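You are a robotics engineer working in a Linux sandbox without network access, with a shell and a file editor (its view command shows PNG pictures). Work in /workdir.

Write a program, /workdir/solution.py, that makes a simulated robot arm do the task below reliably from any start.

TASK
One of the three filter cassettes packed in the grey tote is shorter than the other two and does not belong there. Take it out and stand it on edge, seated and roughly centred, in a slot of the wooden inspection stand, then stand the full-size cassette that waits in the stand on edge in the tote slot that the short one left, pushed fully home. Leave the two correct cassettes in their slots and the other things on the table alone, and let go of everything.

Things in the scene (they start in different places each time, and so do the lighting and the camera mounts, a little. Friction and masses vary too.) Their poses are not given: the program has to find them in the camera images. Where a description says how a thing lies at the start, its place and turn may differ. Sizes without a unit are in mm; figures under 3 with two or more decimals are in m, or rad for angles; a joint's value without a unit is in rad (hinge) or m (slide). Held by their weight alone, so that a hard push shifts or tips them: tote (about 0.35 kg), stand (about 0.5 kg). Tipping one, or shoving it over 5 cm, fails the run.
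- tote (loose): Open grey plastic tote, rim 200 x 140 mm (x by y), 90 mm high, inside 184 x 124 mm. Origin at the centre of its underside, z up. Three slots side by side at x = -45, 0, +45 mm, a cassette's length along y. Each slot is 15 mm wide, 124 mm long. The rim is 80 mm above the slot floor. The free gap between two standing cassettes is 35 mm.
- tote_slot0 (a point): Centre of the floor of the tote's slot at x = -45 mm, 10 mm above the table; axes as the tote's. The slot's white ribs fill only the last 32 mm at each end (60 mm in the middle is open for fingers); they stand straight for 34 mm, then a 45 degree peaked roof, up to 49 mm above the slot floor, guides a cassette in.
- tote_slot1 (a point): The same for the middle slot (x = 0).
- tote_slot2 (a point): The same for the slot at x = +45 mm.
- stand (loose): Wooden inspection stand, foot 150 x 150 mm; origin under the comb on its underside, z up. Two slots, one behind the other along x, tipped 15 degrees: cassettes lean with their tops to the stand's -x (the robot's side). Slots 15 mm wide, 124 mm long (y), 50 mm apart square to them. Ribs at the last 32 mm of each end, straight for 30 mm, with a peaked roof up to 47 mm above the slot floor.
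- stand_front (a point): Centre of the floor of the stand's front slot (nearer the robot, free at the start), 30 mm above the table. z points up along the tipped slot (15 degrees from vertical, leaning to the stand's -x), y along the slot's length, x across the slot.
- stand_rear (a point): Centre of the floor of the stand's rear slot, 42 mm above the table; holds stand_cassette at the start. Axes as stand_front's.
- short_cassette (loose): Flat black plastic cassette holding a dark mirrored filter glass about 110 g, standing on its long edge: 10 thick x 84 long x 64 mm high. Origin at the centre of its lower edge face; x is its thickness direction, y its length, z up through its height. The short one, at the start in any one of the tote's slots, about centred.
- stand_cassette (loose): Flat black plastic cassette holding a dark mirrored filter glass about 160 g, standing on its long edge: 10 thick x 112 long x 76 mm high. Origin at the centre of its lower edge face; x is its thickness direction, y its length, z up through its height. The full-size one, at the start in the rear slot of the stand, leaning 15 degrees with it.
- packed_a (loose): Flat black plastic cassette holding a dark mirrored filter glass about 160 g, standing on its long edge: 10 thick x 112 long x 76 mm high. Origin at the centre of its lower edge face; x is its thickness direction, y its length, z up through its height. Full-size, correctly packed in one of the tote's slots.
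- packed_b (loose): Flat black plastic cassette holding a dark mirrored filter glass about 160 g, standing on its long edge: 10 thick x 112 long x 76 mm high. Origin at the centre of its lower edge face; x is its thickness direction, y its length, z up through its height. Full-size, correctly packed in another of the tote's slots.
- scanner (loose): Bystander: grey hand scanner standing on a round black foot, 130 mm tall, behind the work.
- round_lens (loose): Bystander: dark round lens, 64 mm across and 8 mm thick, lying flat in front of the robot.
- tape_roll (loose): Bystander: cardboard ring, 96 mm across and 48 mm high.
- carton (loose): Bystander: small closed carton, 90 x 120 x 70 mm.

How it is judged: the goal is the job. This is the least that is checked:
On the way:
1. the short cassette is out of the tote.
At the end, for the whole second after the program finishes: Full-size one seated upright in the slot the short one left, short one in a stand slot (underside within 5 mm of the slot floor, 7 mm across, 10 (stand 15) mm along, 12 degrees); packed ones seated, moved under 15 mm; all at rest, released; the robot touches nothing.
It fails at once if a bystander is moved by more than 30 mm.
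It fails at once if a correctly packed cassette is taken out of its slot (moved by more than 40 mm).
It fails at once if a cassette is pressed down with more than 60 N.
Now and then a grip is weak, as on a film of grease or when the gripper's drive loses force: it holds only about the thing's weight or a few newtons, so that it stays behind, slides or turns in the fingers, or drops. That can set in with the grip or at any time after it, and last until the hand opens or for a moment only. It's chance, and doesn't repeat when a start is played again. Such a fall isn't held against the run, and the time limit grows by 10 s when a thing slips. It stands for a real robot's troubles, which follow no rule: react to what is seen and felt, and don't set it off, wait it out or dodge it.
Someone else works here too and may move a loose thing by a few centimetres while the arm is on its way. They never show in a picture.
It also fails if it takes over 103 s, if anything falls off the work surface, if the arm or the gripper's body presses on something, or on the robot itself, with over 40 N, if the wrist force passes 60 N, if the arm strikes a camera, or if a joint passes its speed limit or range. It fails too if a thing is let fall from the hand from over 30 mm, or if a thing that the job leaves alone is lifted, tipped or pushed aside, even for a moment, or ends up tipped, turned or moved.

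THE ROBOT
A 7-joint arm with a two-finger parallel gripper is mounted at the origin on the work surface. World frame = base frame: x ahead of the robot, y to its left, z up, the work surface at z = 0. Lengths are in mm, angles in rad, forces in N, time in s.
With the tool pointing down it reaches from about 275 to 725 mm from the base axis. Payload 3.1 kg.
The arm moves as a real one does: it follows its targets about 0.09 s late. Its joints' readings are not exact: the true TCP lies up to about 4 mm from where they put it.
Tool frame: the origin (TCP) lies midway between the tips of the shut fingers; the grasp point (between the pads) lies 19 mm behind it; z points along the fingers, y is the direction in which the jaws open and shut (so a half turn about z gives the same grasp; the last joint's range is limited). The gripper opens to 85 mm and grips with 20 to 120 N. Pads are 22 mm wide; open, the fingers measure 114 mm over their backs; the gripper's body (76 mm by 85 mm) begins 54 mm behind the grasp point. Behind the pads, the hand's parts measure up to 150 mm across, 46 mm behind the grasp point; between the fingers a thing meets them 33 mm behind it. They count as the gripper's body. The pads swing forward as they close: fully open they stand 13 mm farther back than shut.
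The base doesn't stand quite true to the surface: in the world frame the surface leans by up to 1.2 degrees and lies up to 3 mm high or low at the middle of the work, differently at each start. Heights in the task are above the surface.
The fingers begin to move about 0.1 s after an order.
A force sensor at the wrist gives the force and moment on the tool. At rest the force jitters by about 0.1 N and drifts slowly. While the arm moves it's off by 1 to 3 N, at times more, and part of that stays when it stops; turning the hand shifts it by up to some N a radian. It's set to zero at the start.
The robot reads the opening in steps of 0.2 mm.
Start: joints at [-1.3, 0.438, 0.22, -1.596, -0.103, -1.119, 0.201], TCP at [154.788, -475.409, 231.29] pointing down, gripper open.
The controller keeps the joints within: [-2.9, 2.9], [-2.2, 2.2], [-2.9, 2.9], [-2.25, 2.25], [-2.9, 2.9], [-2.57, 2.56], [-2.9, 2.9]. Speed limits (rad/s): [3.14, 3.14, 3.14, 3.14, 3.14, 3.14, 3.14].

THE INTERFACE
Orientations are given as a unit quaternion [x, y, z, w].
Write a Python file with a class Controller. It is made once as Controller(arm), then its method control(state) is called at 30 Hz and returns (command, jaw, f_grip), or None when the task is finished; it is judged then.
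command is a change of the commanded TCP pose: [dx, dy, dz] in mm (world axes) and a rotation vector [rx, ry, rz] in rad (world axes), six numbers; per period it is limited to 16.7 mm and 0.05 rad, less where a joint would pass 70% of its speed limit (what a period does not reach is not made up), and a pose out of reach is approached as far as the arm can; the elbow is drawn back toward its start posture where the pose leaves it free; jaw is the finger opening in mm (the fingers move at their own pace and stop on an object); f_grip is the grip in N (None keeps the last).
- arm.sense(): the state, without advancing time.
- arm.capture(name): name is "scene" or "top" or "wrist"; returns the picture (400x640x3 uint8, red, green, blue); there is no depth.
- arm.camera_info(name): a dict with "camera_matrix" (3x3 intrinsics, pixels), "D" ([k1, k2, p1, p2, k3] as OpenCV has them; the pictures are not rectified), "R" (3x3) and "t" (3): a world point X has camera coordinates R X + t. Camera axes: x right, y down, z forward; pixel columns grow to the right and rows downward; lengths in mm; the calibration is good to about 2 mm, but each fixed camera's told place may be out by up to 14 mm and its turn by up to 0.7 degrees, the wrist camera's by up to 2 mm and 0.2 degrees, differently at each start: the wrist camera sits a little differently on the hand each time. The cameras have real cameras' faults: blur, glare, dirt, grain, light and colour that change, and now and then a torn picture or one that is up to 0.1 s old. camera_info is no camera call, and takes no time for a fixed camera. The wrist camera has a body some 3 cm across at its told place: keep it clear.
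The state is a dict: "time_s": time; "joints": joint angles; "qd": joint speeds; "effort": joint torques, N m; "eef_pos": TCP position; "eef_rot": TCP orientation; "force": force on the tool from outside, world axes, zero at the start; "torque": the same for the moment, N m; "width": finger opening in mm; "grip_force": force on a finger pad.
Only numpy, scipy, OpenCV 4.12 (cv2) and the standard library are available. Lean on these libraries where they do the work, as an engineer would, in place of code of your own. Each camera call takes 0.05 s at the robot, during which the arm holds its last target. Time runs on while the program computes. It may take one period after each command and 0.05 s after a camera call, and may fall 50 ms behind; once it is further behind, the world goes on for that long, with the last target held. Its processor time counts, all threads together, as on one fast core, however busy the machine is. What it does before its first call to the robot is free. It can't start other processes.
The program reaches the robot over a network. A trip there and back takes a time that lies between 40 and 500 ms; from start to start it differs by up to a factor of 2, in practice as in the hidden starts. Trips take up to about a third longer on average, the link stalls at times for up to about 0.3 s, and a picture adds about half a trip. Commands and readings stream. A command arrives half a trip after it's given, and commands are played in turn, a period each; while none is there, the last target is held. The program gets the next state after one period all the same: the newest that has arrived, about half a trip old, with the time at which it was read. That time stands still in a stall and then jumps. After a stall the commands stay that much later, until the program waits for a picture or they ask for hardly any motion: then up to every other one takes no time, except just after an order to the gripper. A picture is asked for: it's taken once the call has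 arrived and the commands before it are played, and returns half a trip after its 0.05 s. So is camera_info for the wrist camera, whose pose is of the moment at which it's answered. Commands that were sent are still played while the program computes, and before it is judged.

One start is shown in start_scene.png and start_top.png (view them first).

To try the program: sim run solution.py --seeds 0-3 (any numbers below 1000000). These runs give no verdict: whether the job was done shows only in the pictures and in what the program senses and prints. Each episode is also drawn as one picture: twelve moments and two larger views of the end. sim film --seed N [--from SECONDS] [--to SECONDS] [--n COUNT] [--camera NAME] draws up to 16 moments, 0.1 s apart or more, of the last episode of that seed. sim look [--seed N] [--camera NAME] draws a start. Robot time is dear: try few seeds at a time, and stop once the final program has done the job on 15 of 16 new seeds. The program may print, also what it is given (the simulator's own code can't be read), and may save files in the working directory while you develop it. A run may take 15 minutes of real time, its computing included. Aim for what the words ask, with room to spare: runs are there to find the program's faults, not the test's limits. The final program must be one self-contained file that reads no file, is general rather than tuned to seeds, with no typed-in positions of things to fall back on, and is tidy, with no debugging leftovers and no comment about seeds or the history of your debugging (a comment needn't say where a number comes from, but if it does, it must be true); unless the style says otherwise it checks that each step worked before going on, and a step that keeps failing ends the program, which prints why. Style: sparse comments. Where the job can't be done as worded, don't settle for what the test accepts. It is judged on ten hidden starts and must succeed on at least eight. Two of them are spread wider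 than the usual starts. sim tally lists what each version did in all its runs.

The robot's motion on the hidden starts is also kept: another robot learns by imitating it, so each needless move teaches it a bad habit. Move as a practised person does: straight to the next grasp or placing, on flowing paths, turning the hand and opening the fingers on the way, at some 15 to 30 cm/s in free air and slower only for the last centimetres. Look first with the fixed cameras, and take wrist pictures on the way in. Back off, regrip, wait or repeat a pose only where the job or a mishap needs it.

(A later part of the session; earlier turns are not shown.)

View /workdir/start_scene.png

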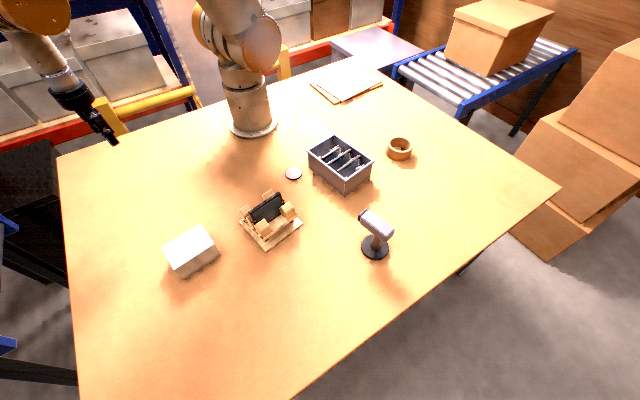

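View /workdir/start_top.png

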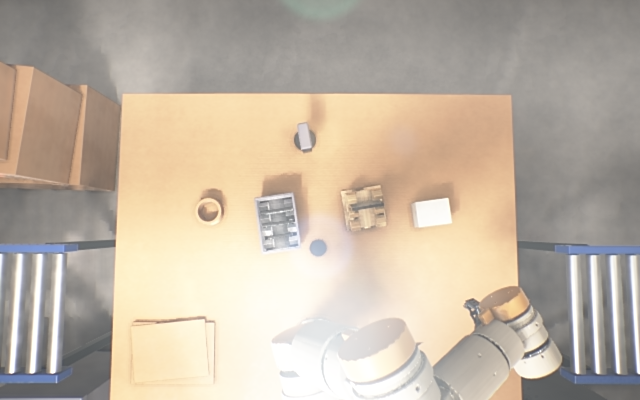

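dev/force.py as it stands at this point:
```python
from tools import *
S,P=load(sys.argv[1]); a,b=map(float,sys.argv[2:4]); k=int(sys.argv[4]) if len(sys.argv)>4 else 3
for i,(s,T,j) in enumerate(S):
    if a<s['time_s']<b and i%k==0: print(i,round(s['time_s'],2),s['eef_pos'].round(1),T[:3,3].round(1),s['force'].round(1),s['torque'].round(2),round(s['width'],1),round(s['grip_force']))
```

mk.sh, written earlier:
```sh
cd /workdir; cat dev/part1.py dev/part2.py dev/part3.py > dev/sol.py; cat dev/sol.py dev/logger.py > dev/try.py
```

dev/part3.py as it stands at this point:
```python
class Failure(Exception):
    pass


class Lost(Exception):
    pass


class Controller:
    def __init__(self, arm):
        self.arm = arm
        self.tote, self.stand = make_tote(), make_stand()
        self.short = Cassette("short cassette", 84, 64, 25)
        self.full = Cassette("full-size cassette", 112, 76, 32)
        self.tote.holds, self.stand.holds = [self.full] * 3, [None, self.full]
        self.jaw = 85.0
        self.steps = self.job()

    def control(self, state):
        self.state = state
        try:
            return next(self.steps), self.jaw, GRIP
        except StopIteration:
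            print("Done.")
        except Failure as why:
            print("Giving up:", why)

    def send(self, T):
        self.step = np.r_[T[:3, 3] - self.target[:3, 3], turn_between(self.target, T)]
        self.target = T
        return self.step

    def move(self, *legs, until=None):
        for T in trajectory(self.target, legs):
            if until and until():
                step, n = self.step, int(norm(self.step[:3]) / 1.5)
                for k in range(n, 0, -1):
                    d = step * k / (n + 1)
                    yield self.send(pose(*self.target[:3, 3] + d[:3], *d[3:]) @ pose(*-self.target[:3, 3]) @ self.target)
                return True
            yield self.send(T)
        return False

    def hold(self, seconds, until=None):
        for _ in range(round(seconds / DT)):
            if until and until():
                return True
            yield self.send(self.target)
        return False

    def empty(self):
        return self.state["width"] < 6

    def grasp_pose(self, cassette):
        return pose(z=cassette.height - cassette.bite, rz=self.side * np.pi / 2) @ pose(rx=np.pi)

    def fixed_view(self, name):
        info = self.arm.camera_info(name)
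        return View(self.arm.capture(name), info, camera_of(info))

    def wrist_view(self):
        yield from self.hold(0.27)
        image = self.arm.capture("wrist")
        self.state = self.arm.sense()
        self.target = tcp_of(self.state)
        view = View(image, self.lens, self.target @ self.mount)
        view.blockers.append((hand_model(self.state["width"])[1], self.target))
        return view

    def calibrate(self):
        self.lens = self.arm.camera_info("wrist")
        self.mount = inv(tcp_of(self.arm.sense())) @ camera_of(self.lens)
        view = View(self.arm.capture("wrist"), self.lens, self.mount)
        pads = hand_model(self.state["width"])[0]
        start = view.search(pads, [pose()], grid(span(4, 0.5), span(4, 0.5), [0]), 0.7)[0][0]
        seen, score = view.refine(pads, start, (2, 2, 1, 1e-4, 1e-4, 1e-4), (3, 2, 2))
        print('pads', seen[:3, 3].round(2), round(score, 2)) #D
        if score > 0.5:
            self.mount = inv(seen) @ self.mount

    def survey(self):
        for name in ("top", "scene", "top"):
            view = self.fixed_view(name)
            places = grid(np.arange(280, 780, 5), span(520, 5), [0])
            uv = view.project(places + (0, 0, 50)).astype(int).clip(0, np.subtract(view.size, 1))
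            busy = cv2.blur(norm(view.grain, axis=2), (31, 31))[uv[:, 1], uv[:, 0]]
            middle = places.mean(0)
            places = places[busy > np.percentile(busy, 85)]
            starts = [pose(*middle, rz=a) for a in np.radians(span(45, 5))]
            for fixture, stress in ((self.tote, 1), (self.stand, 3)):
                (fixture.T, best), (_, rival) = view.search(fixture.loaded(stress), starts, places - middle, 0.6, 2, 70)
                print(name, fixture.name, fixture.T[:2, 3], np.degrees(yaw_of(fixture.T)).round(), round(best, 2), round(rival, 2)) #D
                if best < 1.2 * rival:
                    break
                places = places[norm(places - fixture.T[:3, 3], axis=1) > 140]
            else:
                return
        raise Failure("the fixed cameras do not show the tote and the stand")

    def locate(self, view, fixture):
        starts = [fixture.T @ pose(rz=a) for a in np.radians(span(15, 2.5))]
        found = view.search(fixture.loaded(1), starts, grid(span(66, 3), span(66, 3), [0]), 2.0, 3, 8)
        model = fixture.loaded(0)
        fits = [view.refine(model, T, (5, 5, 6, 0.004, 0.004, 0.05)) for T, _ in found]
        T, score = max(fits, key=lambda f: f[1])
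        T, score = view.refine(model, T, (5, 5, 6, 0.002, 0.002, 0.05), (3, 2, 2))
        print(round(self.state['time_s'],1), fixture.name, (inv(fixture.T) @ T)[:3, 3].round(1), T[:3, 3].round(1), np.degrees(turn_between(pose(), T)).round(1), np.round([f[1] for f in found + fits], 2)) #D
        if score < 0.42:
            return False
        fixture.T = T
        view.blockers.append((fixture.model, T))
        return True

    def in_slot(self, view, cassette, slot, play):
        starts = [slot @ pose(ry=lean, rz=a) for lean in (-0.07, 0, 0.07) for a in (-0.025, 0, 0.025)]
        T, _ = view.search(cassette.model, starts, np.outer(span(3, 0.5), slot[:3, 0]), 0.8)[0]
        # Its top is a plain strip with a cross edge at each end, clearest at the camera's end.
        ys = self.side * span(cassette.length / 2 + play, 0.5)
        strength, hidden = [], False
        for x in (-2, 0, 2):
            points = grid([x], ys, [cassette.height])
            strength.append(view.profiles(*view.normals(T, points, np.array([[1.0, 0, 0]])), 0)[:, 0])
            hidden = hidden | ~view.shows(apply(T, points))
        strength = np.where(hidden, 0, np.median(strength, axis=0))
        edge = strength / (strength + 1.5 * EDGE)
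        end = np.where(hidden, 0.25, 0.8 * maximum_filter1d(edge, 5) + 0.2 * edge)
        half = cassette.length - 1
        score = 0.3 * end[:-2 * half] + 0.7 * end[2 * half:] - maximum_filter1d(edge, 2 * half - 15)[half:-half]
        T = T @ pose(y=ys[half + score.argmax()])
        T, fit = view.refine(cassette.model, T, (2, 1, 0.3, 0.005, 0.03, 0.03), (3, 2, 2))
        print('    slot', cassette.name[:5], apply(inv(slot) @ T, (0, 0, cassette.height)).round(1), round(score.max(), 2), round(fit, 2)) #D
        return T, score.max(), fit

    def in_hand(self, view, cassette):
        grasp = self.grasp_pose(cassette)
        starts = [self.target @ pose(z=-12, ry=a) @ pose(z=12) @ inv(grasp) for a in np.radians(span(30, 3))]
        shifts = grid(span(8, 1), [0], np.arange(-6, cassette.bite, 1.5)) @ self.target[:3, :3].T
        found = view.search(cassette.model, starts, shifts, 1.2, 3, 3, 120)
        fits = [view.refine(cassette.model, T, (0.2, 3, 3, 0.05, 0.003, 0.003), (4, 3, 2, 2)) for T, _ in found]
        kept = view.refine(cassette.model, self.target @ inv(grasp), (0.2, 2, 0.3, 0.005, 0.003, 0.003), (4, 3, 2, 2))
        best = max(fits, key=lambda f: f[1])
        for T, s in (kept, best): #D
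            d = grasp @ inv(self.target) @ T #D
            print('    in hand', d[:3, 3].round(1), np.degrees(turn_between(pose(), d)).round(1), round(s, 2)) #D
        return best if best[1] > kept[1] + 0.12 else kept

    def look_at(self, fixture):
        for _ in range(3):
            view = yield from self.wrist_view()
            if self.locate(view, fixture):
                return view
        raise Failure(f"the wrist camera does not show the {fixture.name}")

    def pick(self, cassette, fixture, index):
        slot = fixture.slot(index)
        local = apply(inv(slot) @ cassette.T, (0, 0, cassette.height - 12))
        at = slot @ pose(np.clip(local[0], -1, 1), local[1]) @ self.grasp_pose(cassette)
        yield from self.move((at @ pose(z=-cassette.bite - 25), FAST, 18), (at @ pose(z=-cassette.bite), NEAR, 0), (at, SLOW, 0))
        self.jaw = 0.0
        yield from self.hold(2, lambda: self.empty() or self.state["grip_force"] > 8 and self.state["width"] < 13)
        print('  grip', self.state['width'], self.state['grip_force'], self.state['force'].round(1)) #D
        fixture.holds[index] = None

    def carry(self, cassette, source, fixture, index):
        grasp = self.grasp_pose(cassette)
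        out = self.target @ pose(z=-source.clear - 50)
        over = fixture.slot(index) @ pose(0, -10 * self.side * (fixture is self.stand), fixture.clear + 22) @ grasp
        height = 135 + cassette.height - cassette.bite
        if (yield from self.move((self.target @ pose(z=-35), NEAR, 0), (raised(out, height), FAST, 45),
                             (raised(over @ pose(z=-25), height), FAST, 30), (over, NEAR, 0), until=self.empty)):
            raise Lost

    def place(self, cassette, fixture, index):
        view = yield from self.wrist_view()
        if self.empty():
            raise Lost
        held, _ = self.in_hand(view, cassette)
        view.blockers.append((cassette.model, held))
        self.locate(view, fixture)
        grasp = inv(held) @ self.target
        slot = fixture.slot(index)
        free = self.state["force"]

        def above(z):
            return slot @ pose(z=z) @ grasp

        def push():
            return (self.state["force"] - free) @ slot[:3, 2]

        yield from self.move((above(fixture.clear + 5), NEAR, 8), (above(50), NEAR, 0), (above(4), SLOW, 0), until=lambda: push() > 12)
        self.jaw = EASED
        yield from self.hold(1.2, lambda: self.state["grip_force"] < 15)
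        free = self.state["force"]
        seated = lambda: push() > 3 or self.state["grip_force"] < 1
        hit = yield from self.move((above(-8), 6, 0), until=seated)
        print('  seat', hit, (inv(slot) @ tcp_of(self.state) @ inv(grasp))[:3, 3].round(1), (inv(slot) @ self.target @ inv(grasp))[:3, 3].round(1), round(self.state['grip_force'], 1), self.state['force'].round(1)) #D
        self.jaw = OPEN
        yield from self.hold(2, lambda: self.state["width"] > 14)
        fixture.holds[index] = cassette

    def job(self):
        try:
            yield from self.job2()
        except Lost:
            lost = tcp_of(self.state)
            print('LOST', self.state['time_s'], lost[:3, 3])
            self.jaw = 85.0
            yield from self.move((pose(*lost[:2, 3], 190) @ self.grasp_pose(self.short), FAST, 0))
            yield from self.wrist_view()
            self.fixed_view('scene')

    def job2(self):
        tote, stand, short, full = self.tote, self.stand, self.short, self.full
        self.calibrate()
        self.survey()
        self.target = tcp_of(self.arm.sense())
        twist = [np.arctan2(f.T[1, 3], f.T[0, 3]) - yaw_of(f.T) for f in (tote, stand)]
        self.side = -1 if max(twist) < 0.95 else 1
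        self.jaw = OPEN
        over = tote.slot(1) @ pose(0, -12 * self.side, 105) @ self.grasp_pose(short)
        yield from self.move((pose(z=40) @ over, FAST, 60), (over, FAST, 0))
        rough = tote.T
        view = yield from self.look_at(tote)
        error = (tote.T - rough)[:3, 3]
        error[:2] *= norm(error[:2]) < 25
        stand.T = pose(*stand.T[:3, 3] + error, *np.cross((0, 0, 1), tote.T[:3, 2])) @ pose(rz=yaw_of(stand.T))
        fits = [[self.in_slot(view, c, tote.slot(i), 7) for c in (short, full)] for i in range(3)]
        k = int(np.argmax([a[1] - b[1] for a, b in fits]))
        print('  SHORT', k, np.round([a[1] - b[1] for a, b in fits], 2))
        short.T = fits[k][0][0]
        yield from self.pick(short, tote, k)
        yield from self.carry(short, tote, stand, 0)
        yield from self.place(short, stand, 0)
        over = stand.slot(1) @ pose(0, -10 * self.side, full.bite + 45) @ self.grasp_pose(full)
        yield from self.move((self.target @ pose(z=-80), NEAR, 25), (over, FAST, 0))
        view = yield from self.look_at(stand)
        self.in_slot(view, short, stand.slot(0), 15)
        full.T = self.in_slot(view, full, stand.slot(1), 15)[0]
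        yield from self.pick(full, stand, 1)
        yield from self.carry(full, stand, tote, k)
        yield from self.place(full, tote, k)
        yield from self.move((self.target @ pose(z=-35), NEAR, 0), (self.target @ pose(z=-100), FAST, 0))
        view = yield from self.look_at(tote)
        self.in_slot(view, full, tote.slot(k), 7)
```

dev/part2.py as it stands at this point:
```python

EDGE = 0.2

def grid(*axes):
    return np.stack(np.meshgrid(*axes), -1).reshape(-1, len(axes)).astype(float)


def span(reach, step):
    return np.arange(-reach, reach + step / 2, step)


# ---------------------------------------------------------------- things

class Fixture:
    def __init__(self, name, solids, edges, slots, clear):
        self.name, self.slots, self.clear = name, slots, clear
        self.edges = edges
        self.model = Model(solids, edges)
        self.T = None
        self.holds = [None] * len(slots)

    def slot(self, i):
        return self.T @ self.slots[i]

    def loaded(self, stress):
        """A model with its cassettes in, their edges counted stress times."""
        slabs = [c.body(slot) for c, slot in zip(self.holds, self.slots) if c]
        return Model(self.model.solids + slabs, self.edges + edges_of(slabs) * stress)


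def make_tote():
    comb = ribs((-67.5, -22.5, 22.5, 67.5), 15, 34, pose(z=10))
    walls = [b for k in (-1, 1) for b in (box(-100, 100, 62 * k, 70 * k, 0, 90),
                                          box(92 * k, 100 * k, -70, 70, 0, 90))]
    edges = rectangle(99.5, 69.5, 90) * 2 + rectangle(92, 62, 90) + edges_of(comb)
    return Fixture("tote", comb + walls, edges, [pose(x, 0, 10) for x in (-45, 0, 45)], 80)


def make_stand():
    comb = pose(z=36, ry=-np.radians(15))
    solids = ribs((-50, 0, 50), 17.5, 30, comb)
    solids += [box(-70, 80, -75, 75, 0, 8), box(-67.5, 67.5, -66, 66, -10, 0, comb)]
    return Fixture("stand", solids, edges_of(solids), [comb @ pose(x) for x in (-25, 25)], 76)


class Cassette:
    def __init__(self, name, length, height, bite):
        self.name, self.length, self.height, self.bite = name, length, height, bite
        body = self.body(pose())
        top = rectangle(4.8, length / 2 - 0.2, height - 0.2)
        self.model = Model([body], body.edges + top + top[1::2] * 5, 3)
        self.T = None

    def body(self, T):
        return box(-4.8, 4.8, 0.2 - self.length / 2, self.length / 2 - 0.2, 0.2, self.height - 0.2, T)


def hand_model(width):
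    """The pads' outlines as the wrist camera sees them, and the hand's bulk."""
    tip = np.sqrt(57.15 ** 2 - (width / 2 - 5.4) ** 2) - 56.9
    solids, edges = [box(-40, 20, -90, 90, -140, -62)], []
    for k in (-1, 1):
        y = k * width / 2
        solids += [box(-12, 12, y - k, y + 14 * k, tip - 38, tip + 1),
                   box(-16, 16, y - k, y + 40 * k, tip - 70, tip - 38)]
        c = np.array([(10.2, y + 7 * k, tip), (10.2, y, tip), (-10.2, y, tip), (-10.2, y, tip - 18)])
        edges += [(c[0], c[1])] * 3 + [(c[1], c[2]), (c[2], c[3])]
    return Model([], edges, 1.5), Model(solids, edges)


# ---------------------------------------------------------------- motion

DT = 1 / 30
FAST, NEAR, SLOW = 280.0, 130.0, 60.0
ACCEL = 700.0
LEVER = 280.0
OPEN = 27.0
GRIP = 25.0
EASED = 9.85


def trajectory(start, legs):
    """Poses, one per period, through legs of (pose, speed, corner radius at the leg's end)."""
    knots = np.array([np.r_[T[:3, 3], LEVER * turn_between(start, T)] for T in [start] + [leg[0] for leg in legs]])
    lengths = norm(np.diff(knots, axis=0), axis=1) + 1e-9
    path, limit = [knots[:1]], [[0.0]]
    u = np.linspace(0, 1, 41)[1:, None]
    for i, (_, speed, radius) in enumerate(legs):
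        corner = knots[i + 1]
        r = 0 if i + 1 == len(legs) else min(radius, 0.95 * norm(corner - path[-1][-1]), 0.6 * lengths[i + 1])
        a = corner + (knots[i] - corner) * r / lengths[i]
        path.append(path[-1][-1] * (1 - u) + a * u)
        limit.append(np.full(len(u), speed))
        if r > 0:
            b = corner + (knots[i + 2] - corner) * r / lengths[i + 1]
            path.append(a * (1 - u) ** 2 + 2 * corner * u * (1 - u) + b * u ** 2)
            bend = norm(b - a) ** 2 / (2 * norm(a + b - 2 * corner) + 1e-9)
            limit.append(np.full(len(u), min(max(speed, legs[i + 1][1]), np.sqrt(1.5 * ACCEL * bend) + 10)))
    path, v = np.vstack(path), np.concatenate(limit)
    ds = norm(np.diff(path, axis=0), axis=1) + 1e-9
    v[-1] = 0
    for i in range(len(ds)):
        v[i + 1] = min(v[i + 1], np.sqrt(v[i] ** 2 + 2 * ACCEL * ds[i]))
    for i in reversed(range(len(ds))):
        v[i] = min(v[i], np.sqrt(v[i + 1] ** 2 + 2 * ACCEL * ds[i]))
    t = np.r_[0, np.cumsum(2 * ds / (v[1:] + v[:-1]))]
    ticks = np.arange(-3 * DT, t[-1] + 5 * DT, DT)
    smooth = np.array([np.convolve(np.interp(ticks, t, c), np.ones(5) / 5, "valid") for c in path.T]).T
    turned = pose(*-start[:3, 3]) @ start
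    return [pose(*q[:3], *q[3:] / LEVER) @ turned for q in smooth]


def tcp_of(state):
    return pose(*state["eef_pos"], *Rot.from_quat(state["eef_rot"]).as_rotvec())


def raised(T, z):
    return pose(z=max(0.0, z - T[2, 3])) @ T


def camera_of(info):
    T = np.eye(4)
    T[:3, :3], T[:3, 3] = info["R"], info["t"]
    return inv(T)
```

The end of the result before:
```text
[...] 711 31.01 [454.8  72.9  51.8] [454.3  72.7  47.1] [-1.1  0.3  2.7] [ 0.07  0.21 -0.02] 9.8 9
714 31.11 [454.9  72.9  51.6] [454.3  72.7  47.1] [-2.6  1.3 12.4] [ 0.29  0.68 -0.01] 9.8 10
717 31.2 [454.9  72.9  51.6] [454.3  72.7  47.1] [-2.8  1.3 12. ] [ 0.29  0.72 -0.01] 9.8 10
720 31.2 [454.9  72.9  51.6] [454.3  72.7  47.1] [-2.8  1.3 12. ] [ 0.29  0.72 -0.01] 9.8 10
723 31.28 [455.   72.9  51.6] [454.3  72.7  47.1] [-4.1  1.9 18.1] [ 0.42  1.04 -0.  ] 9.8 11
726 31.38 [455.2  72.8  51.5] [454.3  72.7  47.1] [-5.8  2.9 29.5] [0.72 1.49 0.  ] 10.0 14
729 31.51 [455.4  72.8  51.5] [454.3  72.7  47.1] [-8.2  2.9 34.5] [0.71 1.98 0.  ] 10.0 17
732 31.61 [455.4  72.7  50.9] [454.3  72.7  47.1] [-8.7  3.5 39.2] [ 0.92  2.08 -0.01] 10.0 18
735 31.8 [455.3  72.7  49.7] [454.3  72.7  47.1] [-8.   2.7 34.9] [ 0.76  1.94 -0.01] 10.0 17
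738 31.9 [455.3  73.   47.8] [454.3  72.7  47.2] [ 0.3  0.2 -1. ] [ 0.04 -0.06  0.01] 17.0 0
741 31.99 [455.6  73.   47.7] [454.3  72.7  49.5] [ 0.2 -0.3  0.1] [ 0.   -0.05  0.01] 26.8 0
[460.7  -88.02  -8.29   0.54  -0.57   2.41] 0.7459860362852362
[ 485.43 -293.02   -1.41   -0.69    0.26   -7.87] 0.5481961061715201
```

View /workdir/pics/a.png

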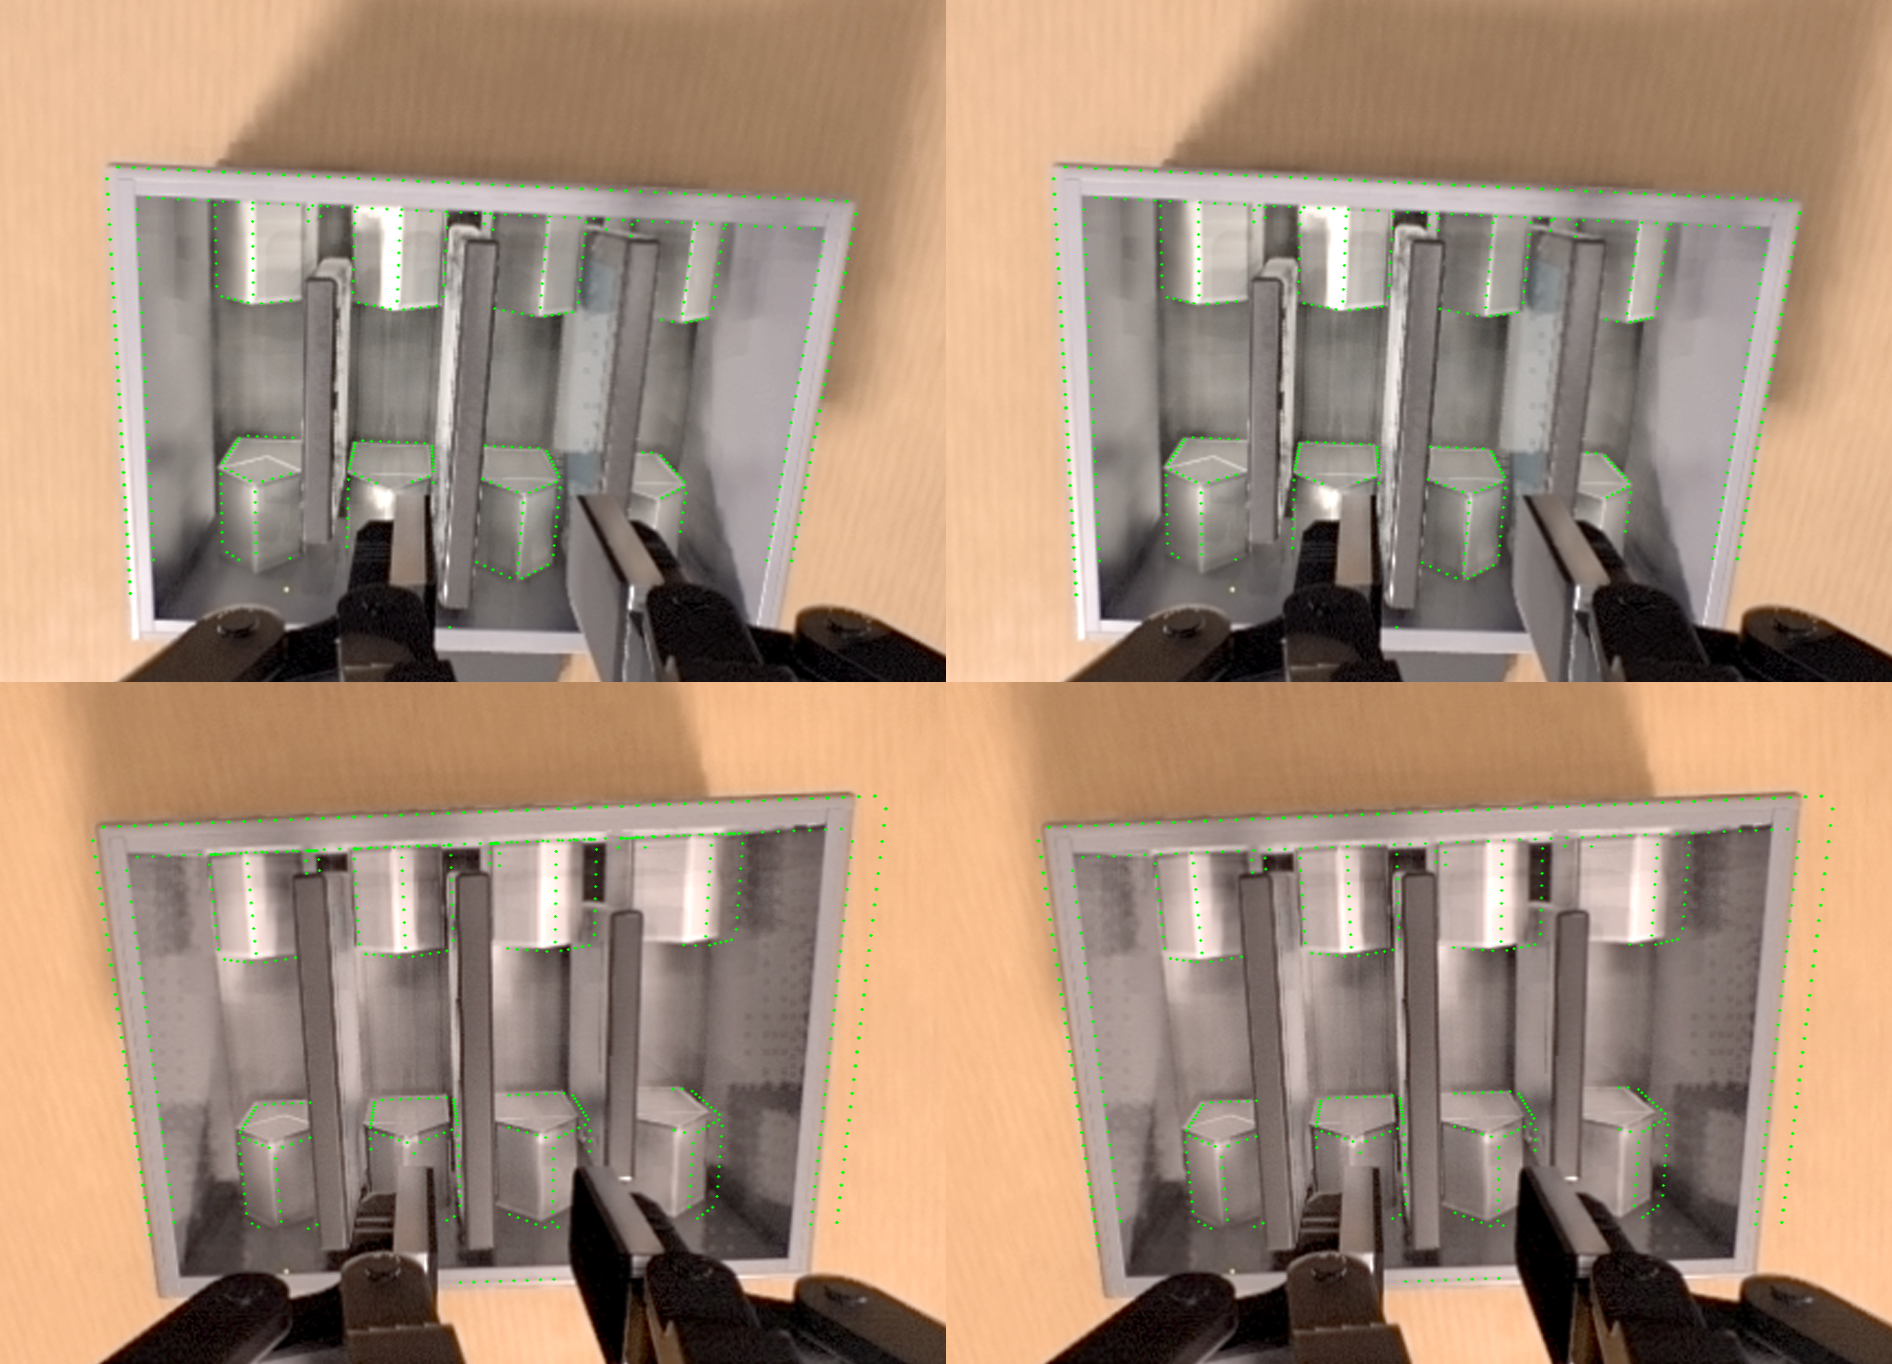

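```bash
cd /workdir; python3 dev/force.py 183057 9.8 13.6 4;echo;  python3 dev/force.py 336833 7.3 9.3 3
```

```text
184 9.92 [667.8 233.4  49.5] [666.5 235.4  45.2] [-0.2  0.6  0.1] [ 0.03  0.01 -0.  ] 27.0 0
188 10.05 [666.9 233.8  44.9] [666.5 235.4  45.2] [-0.8  1.1 -0.6] [ 0.04  0.02 -0.  ] 27.0 0
192 10.21 [666.8 234.7  45.1] [666.5 235.4  45.2] [0.  1.2 0.2] [ 0.05  0.01 -0.  ] 12.4 0
196 10.32 [666.7 234.6  45.1] [666.5 235.4  47.6] [-0.6  1.1  3.7] [ 0.12 -0.04 -0.01] 9.4 29
200 10.38 [666.6 234.5  45.2] [666.6 235.4  59.3] [-0.2  0.4 -0.6] [-0.01  0.02  0.  ] 9.4 29
204 10.52 [666.1 234.8  45. ] [666.7 235.5  76.5] [0.2 0.5 1.1] [-0.03 -0.11 -0.01] 9.8 14
208 10.73 [666.2 235.3  45. ] [666.8 235.6  98.4] [-0.5  0.4  0.9] [-0.03  0.11 -0.  ] 9.8 12
212 10.78 [666.3 235.4  45. ] [666.9 235.6 127.6] [-0.7  0.5  0.6] [-0.04  0.09  0.01] 9.8 12
216 10.9 [666.3 235.5  45. ] [665.1 231.2 153.3] [-0.6  0.9 -0.2] [-0.    0.05 -0.  ] 9.8 12
220 11.12 [666.7 236.3  45.4] [658.5 215.6 170.8] [-0.1  1.1 -0.9] [ 0.05 -0.01  0.  ] 9.8 12
224 11.25 [664.5 233.8  52.8] [648.7 192.6 176.1] [-0.9  1.  -2.6] [ 0.04  0.09 -0.01] 9.8 9
228 11.37 [667.  234.6  72.4] [636.1 163.2 176.9] [-0.6  1.4 -0.9] [ 0.05 -0.02 -0.01] 9.1 31
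232 11.52 [666.5 236.3  97.6] [621.9 129.8 177.7] [ 0.   1.1 -2.7] [0.01 0.02 0.  ] 9.1 31
236 11.65 [666.8 237.2 126.8] [607.7  96.3 178.5] [ 0.4  1.4 -1.1] [ 0.05  0.   -0.01] 9.1 31
240 11.8 [665.4 237.5 156.4] [593.4  62.9 179.3] [ 1.8  3.  -1. ] [ 0.25 -0.1  -0.01] 9.1 31
244 11.93 [658.  221.9 174.5] [579.1  29.4 180.1] [0.  1.4 0.6] [ 0.08  0.   -0.01] 9.1 31
248 12.07 [648.2 196.8 179.8] [564.9  -4.1 180.9] [ 0.2  1.5 -1.1] [0.06 0.03 0.  ] 9.1 31
252 12.2 [635.4 167.  180.3] [551.7 -34.9 181.6] [ 0.2  1.5 -1.4] [ 0.06  0.08 -0.  ] 9.1 31
256 12.3 [624.9 141.3 181.3] [542.6 -56.5 182.1] [-1.   0.6 -1.8] [0.03 0.11 0.01] 9.1 31
260 12.48 [606.1  95.3 183.1] [538.2 -69.5 178.1] [-0.5  0.9 -1.6] [ 0.05  0.16 -0.01] 9.1 31
264 12.62 [592.4  61.8 184. ] [539.6 -74.3 166.1] [-0.1  1.3 -1. ] [ 0.06  0.19 -0.01] 9.1 31
268 12.73 [580.6  33.5 185.1] [541.4 -74.7 159. ] [-1.2 -0.8 -1.2] [-0.16  0.31 -0.04] 9.1 31
272 12.87 [570.2   6.4 185.7] [541.6 -74.7 158.4] [ 0.5  2.  -1.4] [0.09 0.19 0.01] 9.1 31
276 12.97 [558.8 -19.4 186.1] [541.6 -74.7 158.4] [-0.4  0.3 -1. ] [ 0.01  0.31 -0.01] 9.1 31
280 13.1 [548.1 -45.7 187.1] [540.7 -75.1 158.1] [-0.7  0.4 -1.4] [-0.    0.34 -0.02] 9.1 31

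126 7.38 [ 441.6 -287.    53.4] [ 442.  -287.1   47.9] [ 0.8 -0.4 -1. ] [ 0.   -0.03 -0.03] 27.0 0
129 7.47 [ 442.5 -287.2   51.9] [ 442.  -287.1   47.9] [ 1.  -0.5  0.8] [-0.01 -0.06 -0.01] 27.0 0
132 7.57 [ 442.4 -286.9   48.4] [ 442.  -287.1   47.9] [ 0.6 -0.3 -0.3] [-0.01 -0.03 -0.02] 27.0 0
135 7.64 [ 442.  -286.6   47.5] [ 442.  -287.1   47.9] [ 0.5 -0.1 -0.5] [-0.01 -0.02 -0.01] 27.0 0
138 7.74 [ 442.2 -286.9   47.7] [ 442.  -287.1   47.9] [ 0.4 -0.3 -0. ] [-0.03 -0.03 -0.02] 18.7 0
141 7.89 [ 442.  -286.9   47.7] [ 442.  -287.1   48.3] [ 0.8 -0.4  0.7] [ 0.   -0.09 -0.03] 9.2 30
144 7.97 [ 442.  -286.9   47.7] [ 442.  -287.1   52.2] [ 1.2 -0.2 -1. ] [-0.01 -0.14 -0.03] 9.2 29
147 8.07 [ 442.1 -287.    47.8] [ 442.  -287.1   62. ] [ 2.1 -0.2 -1. ] [ 0.02 -0.37 -0.05] 9.8 12
150 8.1 [ 442.1 -287.    47.8] [ 442.  -287.    74.8] [ 2.3  0.1 -0.8] [ 0.02 -0.43 -0.05] 9.8 8
153 8.28 [ 442.1 -286.9   47.9] [ 442.  -286.9   89. ] [ 2.9 -1.  -0.5] [-0.18 -0.59 -0.03] 9.8 7
156 8.38 [ 442.1 -286.6   47.7] [ 442.  -286.8  108.1] [ 4.  -1.   0.3] [-0.18 -0.8  -0.03] 9.8 7
159 8.48 [ 442.1 -286.4   47.5] [ 442.1 -286.5  130.3] [ 3.7 -0.8 -0.5] [-0.15 -0.74 -0.03] 9.8 7
162 8.57 [ 442.2 -286.4   47.6] [ 442.3 -283.7  150.2] [ 2.7 -0.3 -0.6] [-0.07 -0.46 -0.02] 9.8 7
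165 8.64 [ 442.  -286.2   47.8] [ 443.1 -274.3  166.4] [ 5.1 -1.1 -1.2] [-0.19 -0.93 -0.02] 9.8 7
168 8.74 [ 439.2 -285.4   54.3] [ 444.4 -258.3  175.7] [ 3.1 -0.4 -1.8] [-0.07 -0.5  -0.  ] 9.8 6
171 8.9 [ 442.1 -284.7   78.1] [ 445.7 -243.5  179.3] [1.4 0.2 0.1] [-0.   -0.06 -0.01] 0.6 0
174 8.97 [ 442.4 -284.7   89.8] [ 446.  -239.9  180.2] [ 0.8 -0.5 -0.2] [-0.02 -0.06 -0.03] 0.0 0
177 8.99 [ 442.2 -284.7   92.5] [ 445.9 -241.2  181.7] [ 0.1 -0.4 -0.4] [ 0.   -0.02 -0.01] 0.0 0
180 9.09 [ 441.4 -284.5  112.1] [ 445.5 -245.8  186.6] [-0.3 -0.1  0.1] [ 0.   -0.02 -0.01] 0.0 0
183 9.28 [ 442.9 -282.3  153.1] [ 444.8 -254.3  195.9] [ 0.6 -0.3  0.5] [-0.   -0.06 -0.02] 0.0 0
186 9.28 [ 442.9 -282.3  153.1] [ 443.9 -265.7  208.3] [ 0.6 -0.3  0.5] [-0.   -0.06 -0.02] 0.0 0
```

```bash
cd /workdir; python3 - <<'E'
s=open('dev/part3.py').read()
i=s.index("    def locate"); j=s.index("        print(round(self.state['time_s'],1), fixture.name")
s=s[:i]+'''    def locate(self, view, fixture):
        coarse, fine = fixture.loaded(1), fixture.loaded(0)
        starts = [fixture.T @ pose(rz=a) for a in np.radians(span(15, 3))]
        found = view.search(coarse, starts, grid(span(66, 3), span(66, 3), (-5, 5)), 2.0, 3, 10, 120)
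        starts = [T @ pose(rz=a) for T, _ in found for a in np.radians(span(1.5, 1.5))]
        found = view.search(fine, starts, grid(span(6, 1.5), span(6, 1.5), span(12, 2)), 1.0, 3, 3.5, 240)
        fits = [view.refine(fine, T, (5, 5, 6, 0.008, 0.008, 0.05), (4, 4, 3, 2, 2)) for T, _ in found]
        T, score = max(fits, key=lambda f: f[1])
        T, score = view.refine(fine, T, (5, 5, 6, 0.003, 0.003, 0.05), (3, 2, 2))
'''+s[j:]
s=s.replace("class Lost(","class Mishap(")
s=s[:s.index("    def pick")]+'''    def viewpoint(self, fixture, index):
        return fixture.slot(index) @ pose(0, -12 * self.side, 95 if fixture is self.tote else 77) @ self.grasp_pose(self.full)

    def go_over(self, fixture, index):
        """Back the open hand out and bring it to where it sees the slot."""
        over = self.viewpoint(fixture, index)
        out = self.target @ pose(z=-max(0.0, min(over[2, 3], 140) - self.target[2, 3]))
        yield from self.move((out, NEAR, 18), (over, FAST, 0))
        return (yield from self.look_at(fixture))

    def release(self):
        self.jaw = OPEN
        if not (yield from self.hold(3, lambda: self.state["width"] > 14)):
            raise Failure("the fingers do not open")

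    def pick(self, cassette, fixture, index):
        slot = fixture.slot(index)
        local = apply(inv(slot) @ cassette.T, (0, 0, cassette.height - 12))
        at = slot @ pose(np.clip(local[0], -1, 1), local[1]) @ self.grasp_pose(cassette)
        free = self.state["force"]

        def blocked():
            return (free - self.state["force"]) @ at[:3, 2] > 14 and self.state["width"] > 20

        entry = at @ pose(z=-cassette.bite - 25)
        if not (yield from self.move((entry, FAST, 18), (at @ pose(z=-cassette.bite), NEAR, 0), (at, SLOW, 0), until=blocked)):
            self.jaw = 0.0
            yield from self.hold(2, lambda: blocked() or self.state["width"] < 11)
        if blocked():
            self.jaw = OPEN
            yield from self.move((entry, NEAR, 0))
            raise Mishap("the fingers met something")
        print('  grip', self.state['width'], round(self.state['grip_force']), self.state['force'].round(1)) #D

    def carry(self, cassette, source, fixture, index):
        start = self.target
        out = start @ pose(z=-source.clear - 50)
        over = fixture.slot(index) @ pose(0, -10 * self.side * (fixture is self.stand), fixture.clear + 25) @ self.grasp_pose(cassette)
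        height = 135 + cassette.height - cassette.bite
        since = self.state["time_s"]

        def weak_in_slot():
            return (self.state["grip_force"] < 0.65 * GRIP and self.state["time_s"] > since + 0.1
                    and norm((inv(start) @ self.target)[:2, 3]) < 1)

        if (yield from self.move((start @ pose(z=-35), NEAR, 0), (raised(out, height), FAST, 45),
                                 (raised(over @ pose(z=-25), height), FAST, 30), (over, NEAR, 0),
                                 until=lambda: self.empty() or weak_in_slot())):
            if self.empty():
                raise Mishap("it left the fingers")
            self.jaw = EASED
            if norm((start - self.target)[:3, 3]) > 12:
                yield from self.move((start @ pose(z=-12), NEAR, 0))
            raise Mishap("the grip went weak")

    def place(self, cassette, fixture, index):
        for _ in range(3):
            view = yield from self.wrist_view()
            if self.empty():
                raise Mishap("it left the fingers")
            held, score = self.in_hand(view, cassette)
            view.blockers.append((cassette.model, held))
            if self.locate(view, fixture) and score > 0.4:
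                break
        else:
            raise Failure(f"the wrist camera does not show the {fixture.name} and the held {cassette.name}")
        grasp = inv(held) @ self.target
        slot = fixture.slot(index)
        free = self.state["force"]

        def above(z):
            return slot @ pose(z=z) @ grasp

        def push():
            return (self.state["force"] - free) @ slot[:3, 2]

        stopped = yield from self.move((above(fixture.clear + 5), NEAR, 8), (above(45), NEAR, 0), (above(2.5), SLOW, 0),
                                       until=lambda: push() > 15 or self.empty())
        if self.empty():
            raise Mishap("it left the fingers")
        if stopped: print('  STOPPED', self.state['force']) #D
        self.jaw = EASED
        hit = yield from self.move((above(-7), 2.5, 0), until=lambda: push() > 4 or self.state["grip_force"] < 0.5)
        print('  seat', hit, (inv(slot) @ tcp_of(self.state) @ inv(grasp))[:3, 3].round(1), (inv(slot) @ self.target @ inv(grasp))[:3, 3].round(1), round(self.state['grip_force'], 1), self.state['force'].round(1)) #D

    def seated(self, view, cassette, fixture, index):
        cassette.T, ends, fit = self.in_slot(view, cassette, fixture.slot(index), 22)
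        return ends > 0.15 and fit > 0.5

    def transfer(self, cassette, source, goal, outlook):
        for _ in range(4):
            try:
                yield from self.pick(cassette, *source)
                source[0].holds[source[1]] = None
                yield from self.carry(cassette, source[0], *goal)
                yield from self.place(cassette, *goal)
                source = goal
            except Mishap as why:
                print(f"Mishap with the {cassette.name}: {why}.")
                print(self.state['time_s'], self.state['eef_pos']) #D
                lost = self.state["eef_pos"]
                source = min((source, goal), key=lambda s: norm(s[0].slot(s[1])[:3, 3] - lost))
            yield from self.release()
            fixture, index = source
            fixture.holds[index] = cassette
            view = yield from self.go_over(fixture, outlook if source == goal else index)
            if not self.seated(view, cassette, *source):
                self.jaw = 85.0
                yield from self.move((raised(self.target, 200), FAST, 30), (pose(*lost[:2], 190) @ self.grasp_pose(self.short), FAST, 0))
                yield from self.wrist_view()
                self.fixed_view('scene')
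                raise Failure("lost")
            if source == goal:
                return view
        raise Failure(f"the {cassette.name} keeps slipping")

    def job(self):
        tote, stand, short, full = self.tote, self.stand, self.short, self.full
        self.calibrate()
        self.survey()
        self.target = tcp_of(self.arm.sense())
        twist = [np.arctan2(f.T[1, 3], f.T[0, 3]) - yaw_of(f.T) for f in (tote, stand)]
        self.side = -1 if max(twist) < 0.95 else 1
        self.jaw = OPEN
        over = self.viewpoint(tote, 1)
        yield from self.move((pose(z=40) @ over, FAST, 60), (over, FAST, 0))
        rough = tote.T
        view = yield from self.look_at(tote)
        error = (tote.T - rough)[:3, 3]
        error[:2] *= norm(error[:2]) < 25
        stand.T = pose(*stand.T[:3, 3] + error, *np.cross((0, 0, 1), tote.T[:3, 2])) @ pose(rz=yaw_of(stand.T))
        fits = [[self.in_slot(view, c, tote.slot(i), 7) for c in (short, full)] for i in range(3)]
        k = int(np.argmax([a[1] - b[1] for a, b in fits]))
        print('  SHORT', k, np.round([a[1] - b[1] for a, b in fits], 2), 'side', self.side)
        short.T = fits[k][0][0]
        view = yield from self.transfer(short, (tote, k), (stand, 0), 1)
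        self.seated(view, full, stand, 1)
        yield from self.transfer(full, (stand, 1), (tote, k), k)
'''
s=s.replace("        print('    slot'","        if play > 7: print('    slot'")
open('dev/part3.py','w').write(s)
E
sed -i 's/EASED = 9.85/EASED = 9.88/' dev/part2.py; sh dev/mk.sh; sim run dev/try.py --seeds 5-10 | tee -a log.txt
```

```text
seed 5: ran (33.29 s, 1.53 s of it while the program computed)
  peaks (forces smoothed over 0.04 s; joint_speed as a share of its limit): {'wrist_N': 17.96, 'joint_speed': 0.33}
  printed:
    TAG 336833
    pads [ 0.34 -0.29  0.01] 0.92
    top tote [ 490. -295.] -10.0 0.38 0.23
    top stand [540.  70.] -15.0 0.28 0.18
    5.5 tote [-2.2  2.4 -8.6] [ 488.3 -292.3   -8.6] [ 0.3  0.2 -7.8] [0.57 0.56 0.49 0.77 0.77 0.77]
      SHORT 0 [ 0.56 -0.67 -0.4 ] side -1
      grip 9.99 3 [-0.2 -0.1 -0.8]
        in hand [0.  0.4 0. ] [ 0.  -0.1 -0. ] 0.76
        in hand [-0.   1.4 -0.1] [ 2.1 -0.1  0. ] 0.84
    11.9 stand [ 1.1 -1.3  5.4] [539.   71.2  -3.2] [  0.8   0.6 -16.2] [0.5  0.49 0.48 0.71 0.71 0.71]
      seat True [ 0.1  0.6 -0.4] [-0. -0. -2.] 5.9 [-1.6  1.3  2.8]
    18.6 stand [2.  0.8 0.5] [541.1  71.4  -2.7] [  1.1   0.8 -16.2] [0.51 0.5  0.49 0.73 0.72 0.73]
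        slot short [-3.2 -0.4 64. ] 0.48 0.73
        slot full- [-3.  -2.8 76.1] 0.32 0.85
      grip 9.99 3 [-0.9 -0.9  0.5]
        in hand [-0.1  1.1  0. ] [ 0.3 -0.1  0. ] 0.71
        in hand [-0.   1.9  1.5] [1. 0. 0.] 0.77
    24.6 tote [ 0.2  0.1 -0.3] [ 488.5 -292.2   -8.9] [ 0.8  0.3 -7.9] [0.64 0.63 0.53 0.77 0.77 0.77]
      seat True [ 0.3 -0.6 -0.7] [ 0.   0.  -3.3] 7.4 [-0.7 -0.9  2.6]
    31.5 tote [0.  0.  0.4] [ 488.5 -292.2   -8.6] [ 0.5  0.4 -7.9] [0.66 0.65 0.55 0.78 0.78 0.78]
        slot full- [-0.2 -0.6 76.1] 0.58 0.83
    Done.
seed 6: stopped at 20.11 s: the program stopped with an error, or used up its computing time (20.11 s, 0.82 s of it while the program computed)
  peaks (forces smoothed over 0.04 s; joint_speed as a share of its limit): {'wrist_N': 17.91, 'joint_speed': 0.3}
  printed:
    Traceback (most recent call last):
      File "/workdir/dev/try.py", line 631, in control
        r=_C.control(s,st)
      File "/workdir/dev/try.py", line 340, in control
        return next(self.steps), self.jaw, GRIP
               ~~~~^^^^^^^^^^^^
      File "/workdir/dev/try.py", line 609, in job
        view = yield from self.transfer(short, (tote, k), (stand, 0), 1)
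               ^^^^^^^^^^^^^^^^^^^^^^^^^^^^^^^^^^^^^^^^^^^^^^^^^^^^^^^^^
      File "/workdir/dev/try.py", line 582, in transfer
        yield from self.move((raised(self.target, 200), FAST, 30), (pose(*lost[:2], 190) @ self.grasp_pose(self.short), FAST, 0))
                                                                          ^^^^
    UnboundLocalError: cannot access local variable 'lost' where it is not associated with a value
    TAG 566780
    pads [-1.34 -0.2  -1.88] 0.88
    top tote [525. 220.] -5.0 0.32 0.22
    top stand [ 555. -100.] -5.0 0.27 0.12
    6.9 tote [-1.8  6.6  2.4] [523.7 226.7   2.4] [ 0.4  0.4 -4.7] [0.45 0.45 0.39 0.64 0.64 0.68]
      SHORT 0 [ 0.2  -0.38 -0.23] side -1
      grip 9.435 28 [ 1.6 -0.1 -1. ]
        in hand [0.  0.5 0. ] [-0.1  0.1 -0. ] 0.87
        in hand [ 0.   0.3 -0.5] [-0.3  0.  -0. ] 0.87
    13.1 stand [ 1.4 -1.  -3.4] [555.  -94.3  -1. ] [ 0.4  1.  -6. ] [0.38 0.38 0.33 0.69 0.69 0.69]
      seat True [0.9 0.3 0.8] [ 0.  -0.  -1.3] 5.8 [-1.7  0.4  4.6]
    19.7 stand [-0.4 -2.5 -0.3] [554.3 -96.7  -1.3] [ 0.5  1.1 -6.3] [0.4  0.39 0.37 0.68 0.68 0.67]
        slot short [ 2.   0.4 63.9] 0.01 0.6
seed 7: ran (33.07 s, 1.43 s of it while the program computed)
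  peaks (forces smoothed over 0.04 s; joint_speed as a share of its limit): {'wrist_N': 16.45, 'joint_speed': 0.26}
  printed:
    TAG 321228
    pads [-1.2  -1.4  -1.18] 0.9
    top tote [ 580. -150.] -5.0 0.44 0.28
    top stand [600. 190.] 10.0 0.34 0.22
    5.7 tote [-1.7  5.2 -3.2] [ 578.8 -144.7   -3.2] [ 1.   0.  -9.8] [0.54 0.54 0.53 0.73 0.73 0.63]
      SHORT 2 [-0.41 -0.68  0.79] side -1
      grip 9.435 31 [-1.1 -0.2  6.7]
        in hand [0.1 0.  0. ] [-0.1  0.   0. ] 0.8
        in hand [ 0.1 -0.8 -0.5] [-0.8 -0.   0. ] 0.83
    11.9 stand [3.7 0.8 5.8] [602.3 196.6   2.6] [ 1.3 -0.2 10.8] [0.57 0.56 0.55 0.81 0.8  0.8 ]
      seat True [ 0.6  0.6 -0.8] [ 0.  -0.  -2.6] 5.8 [-2.4  0.2  2.7]
    18.8 stand [-0.1 -1.4 -0.6] [602.5 195.2   1.9] [ 1.2 -0.2 10.7] [0.59 0.58 0.53 0.77 0.77 0.78]
        slot short [ 0.7  8.4 64. ] 0.16 0.66
        slot full- [-2.6 -2.9 75.8] 0.73 0.83
      grip 9.62 32 [-0.1  0.4 -1. ]
        in hand [-0.1  0.6  0. ] [0.2 0.  0. ] 0.75
        in hand [-0.   0.9  0.4] [-0.5  0.1  0. ] 0.9
    24.6 tote [-1.5  0.3 -0.9] [ 577.3 -144.1   -4.1] [ 1.4 -0.2 -9.6] [0.57 0.57 0.46 0.68 0.68 0.68]
      seat True [ 1.  -0.1  0.5] [-0.  0. -3.] 7.2 [-0.8  0.2  2.3]
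    31.3 tote [0.8 0.  1.1] [ 578.1 -144.3   -3. ] [ 1.1  0.2 -9.4] [0.63 0.61 0.49 0.73 0.73 0.69]
        slot full- [ 0.2 -1.1 76. ] 0.6 0.77
    Done.
seed 8: ran (32.95 s, 1.24 s of it while the program computed)
  peaks (forces smoothed over 0.04 s; joint_speed as a share of its limit): {'wrist_N': 24.09, 'joint_speed': 0.26}
  printed:
    TAG 445652
    pads [-1.65 -1.56 -0.94] 0.88
    top tote [560. 135.] 10.0 0.41 0.21
    top stand [ 595. -240.] -5.0 0.33 0.19
    6.4 tote [ 1.1 11.8 -3.7] [559.  146.8  -3.7] [0.1 0.2 9.3] [0.54 0.54 0.49 0.75 0.75 0.74]
      SHORT 0 [ 0.5  -0.73 -0.48] side -1
      grip 9.99 1 [0.4 1.1 0.6]
        in hand [-0.1 -0.4  0. ] [ 0. -0. -0.] 0.86
        in hand [-0.  -0.1  1.1] [ 0.4  0.  -0. ] 0.87
    12.5 stand [ 2.6 -0.7 -1.2] [ 596.5 -229.1   -4.9] [ 0.4  0.2 -4.9] [0.51 0.5  0.46 0.67 0.67 0.66]
      seat True [ 1.1 -0.2  0.5] [ 0.   0.  -2.2] 6.3 [-2.7  2.6  4.4]
    19.1 stand [0.4 0.9 1.2] [ 597.  -228.3   -3.7] [ 0.4  0.9 -4.8] [0.47 0.46 0.41 0.71 0.71 0.72]
        slot short [-4.6  1.4 63.9] 0.47 0.71
        slot full- [-2.6 -1.4 75.9] 0.46 0.85
      grip 9.62 31 [-0.7  0.2 -2.4]
        in hand [-0.  -0.6 -0.1] [0.  0.1 0. ] 0.72
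        in hand [-0.1  1.2 -1. ] [ 1.2 -0.  -0. ] 0.78
    25.1 tote [-1.4 -1.7 -0.2] [558.  145.   -3.9] [-0.   0.4  9.5] [0.6  0.59 0.54 0.79 0.78 0.78]
      seat True [0.9 0.7 0.6] [ 0.  -0.  -1.4] 7.0 [-1.7  0.5  2.5]
    31.3 tote [0.2 0.3 0.4] [558.1 145.3  -3.5] [-0.3  0.7  9.5] [0.66 0.65 0.52 0.74 0.74 0.74]
        slot full- [ 0.2  1.2 76. ] 0.59 0.82
    Done.
seed 9: stopped at 13.09 s: the force at the wrist passed 60 N (13.09 s, 0.82 s of it while the program computed)
  peaks (forces smoothed over 0.04 s; joint_speed as a share of its limit): {'wrist_N': 61.82, 'joint_speed': 0.23}
  printed:
    TAG 214370
    pads [-1.2  -0.03 -1.08] 0.91
    top tote [ 540. -115.] 10.0 0.3 0.17
    top stand [550. 190.] 15.0 0.24 0.11
    5.3 tote [-16.2  -3.3  -2.3] [ 524.6 -121.1   -2.3] [-0.9  0.7  9.2] [0.55 0.55 0.49 0.72 0.73 0.72]
      SHORT 0 [ 0.73 -0.16 -0.3 ] side -1
      grip 9.435 29 [ 0.8 -0.7 -0.5]
        in hand [ 0.   0.3 -0. ] [0.1 0.1 0. ] 0.81
        in hand [-0.   1.3  0.6] [2.  0.1 0. ] 0.83
    11.0 stand [-0.3 -3.7 -2.8] [535.2 180.2  -5.1] [-1.   0.1 13.8] [0.41 0.4  0.37 0.6  0.6  0.58]
seed 10: ran (33.02 s, 1.27 s of it while the program computed)
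  peaks (forces smoothed over 0.04 s; joint_speed as a share of its limit): {'wrist_N': 15.81, 'joint_speed': 0.35}
  printed:
    TAG 203283
    pads [-2.18 -2.09  0.03] 0.91
    top tote [585. 190.] -10.0 0.42 0.23
    top stand [ 550. -155.] 10.0 0.38 0.2
    6.5 tote [ 0.6 -4.5 -2.1] [584.8 185.5  -2.1] [  0.4   0.1 -12.3] [0.63 0.5  0.47 0.68 0.67 0.68]
      SHORT 2 [-0.4  -0.64  0.62] side -1
      grip 9.435 29 [ 0.1  0.2 -0.5]
        in hand [-0.1 -0.6  0. ] [ 0.1 -0.   0. ] 0.76
        in hand [-0.  -0.3  1.3] [-0.9  0.  -0. ] 0.87
    12.6 stand [ 4.8  0.8 -0.8] [ 554.4 -157.9   -2.9] [ 1.   0.3 11.5] [0.58 0.56 0.54 0.7  0.7  0.7 ]
      seat True [ 1.3 -0.8 -0.5] [-0.   0.  -2.6] 6.2 [-1.9  0.5  4. ]
    19.2 stand [ 1.  -0.   1.4] [ 555.4 -157.7   -1.5] [ 1.1  0.6 11.5] [0.57 0.56 0.49 0.69 0.69 0.69]
        slot short [-5.3  0.1 63.8] 0.54 0.77
        slot full- [-2.2  2.9 75.9] 0.53 0.69
      grip 9.62 33 [-0.4 -0.3 -1.8]
        in hand [ 0.  -0.2  0. ] [-0.3  0.  -0. ] 0.84
        in hand [ 0.1 -0.6 -0.1] [-0.6 -0.   0. ] 0.85
    25.1 tote [-0.5 -0.4  0.5] [584.2 185.2  -1.6] [  0.1   0.1 -12.2] [0.7  0.69 0.56 0.7  0.7  0.69]
      seat True [ 1.5 -1.4  0.6] [-0.   0.  -1.9] 7.7 [-0.7 -0.2  5.7]
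    31.3 tote [-0.4 -0.6 -0.7] [583.7 184.7  -2.3] [ -0.2   0.2 -12.2] [0.69 0.68 0.56 0.76 0.76 0.76]
        slot full- [ 2.8 -0.5 75.8] 0.68 0.76
    Done.
seed 5 drawn, picture: /workdir/pics/film_17_5.png
seed 6 drawn, picture: /workdir/pics/film_17_6.png
seed 7 drawn, picture: /workdir/pics/film_17_7.png
seed 8 drawn, picture: /workdir/pics/film_17_8.png
seed 9 drawn, picture: /workdir/pics/film_17_9.png
seed 10 drawn, picture: /workdir/pics/film_17_10.png
6 run
```

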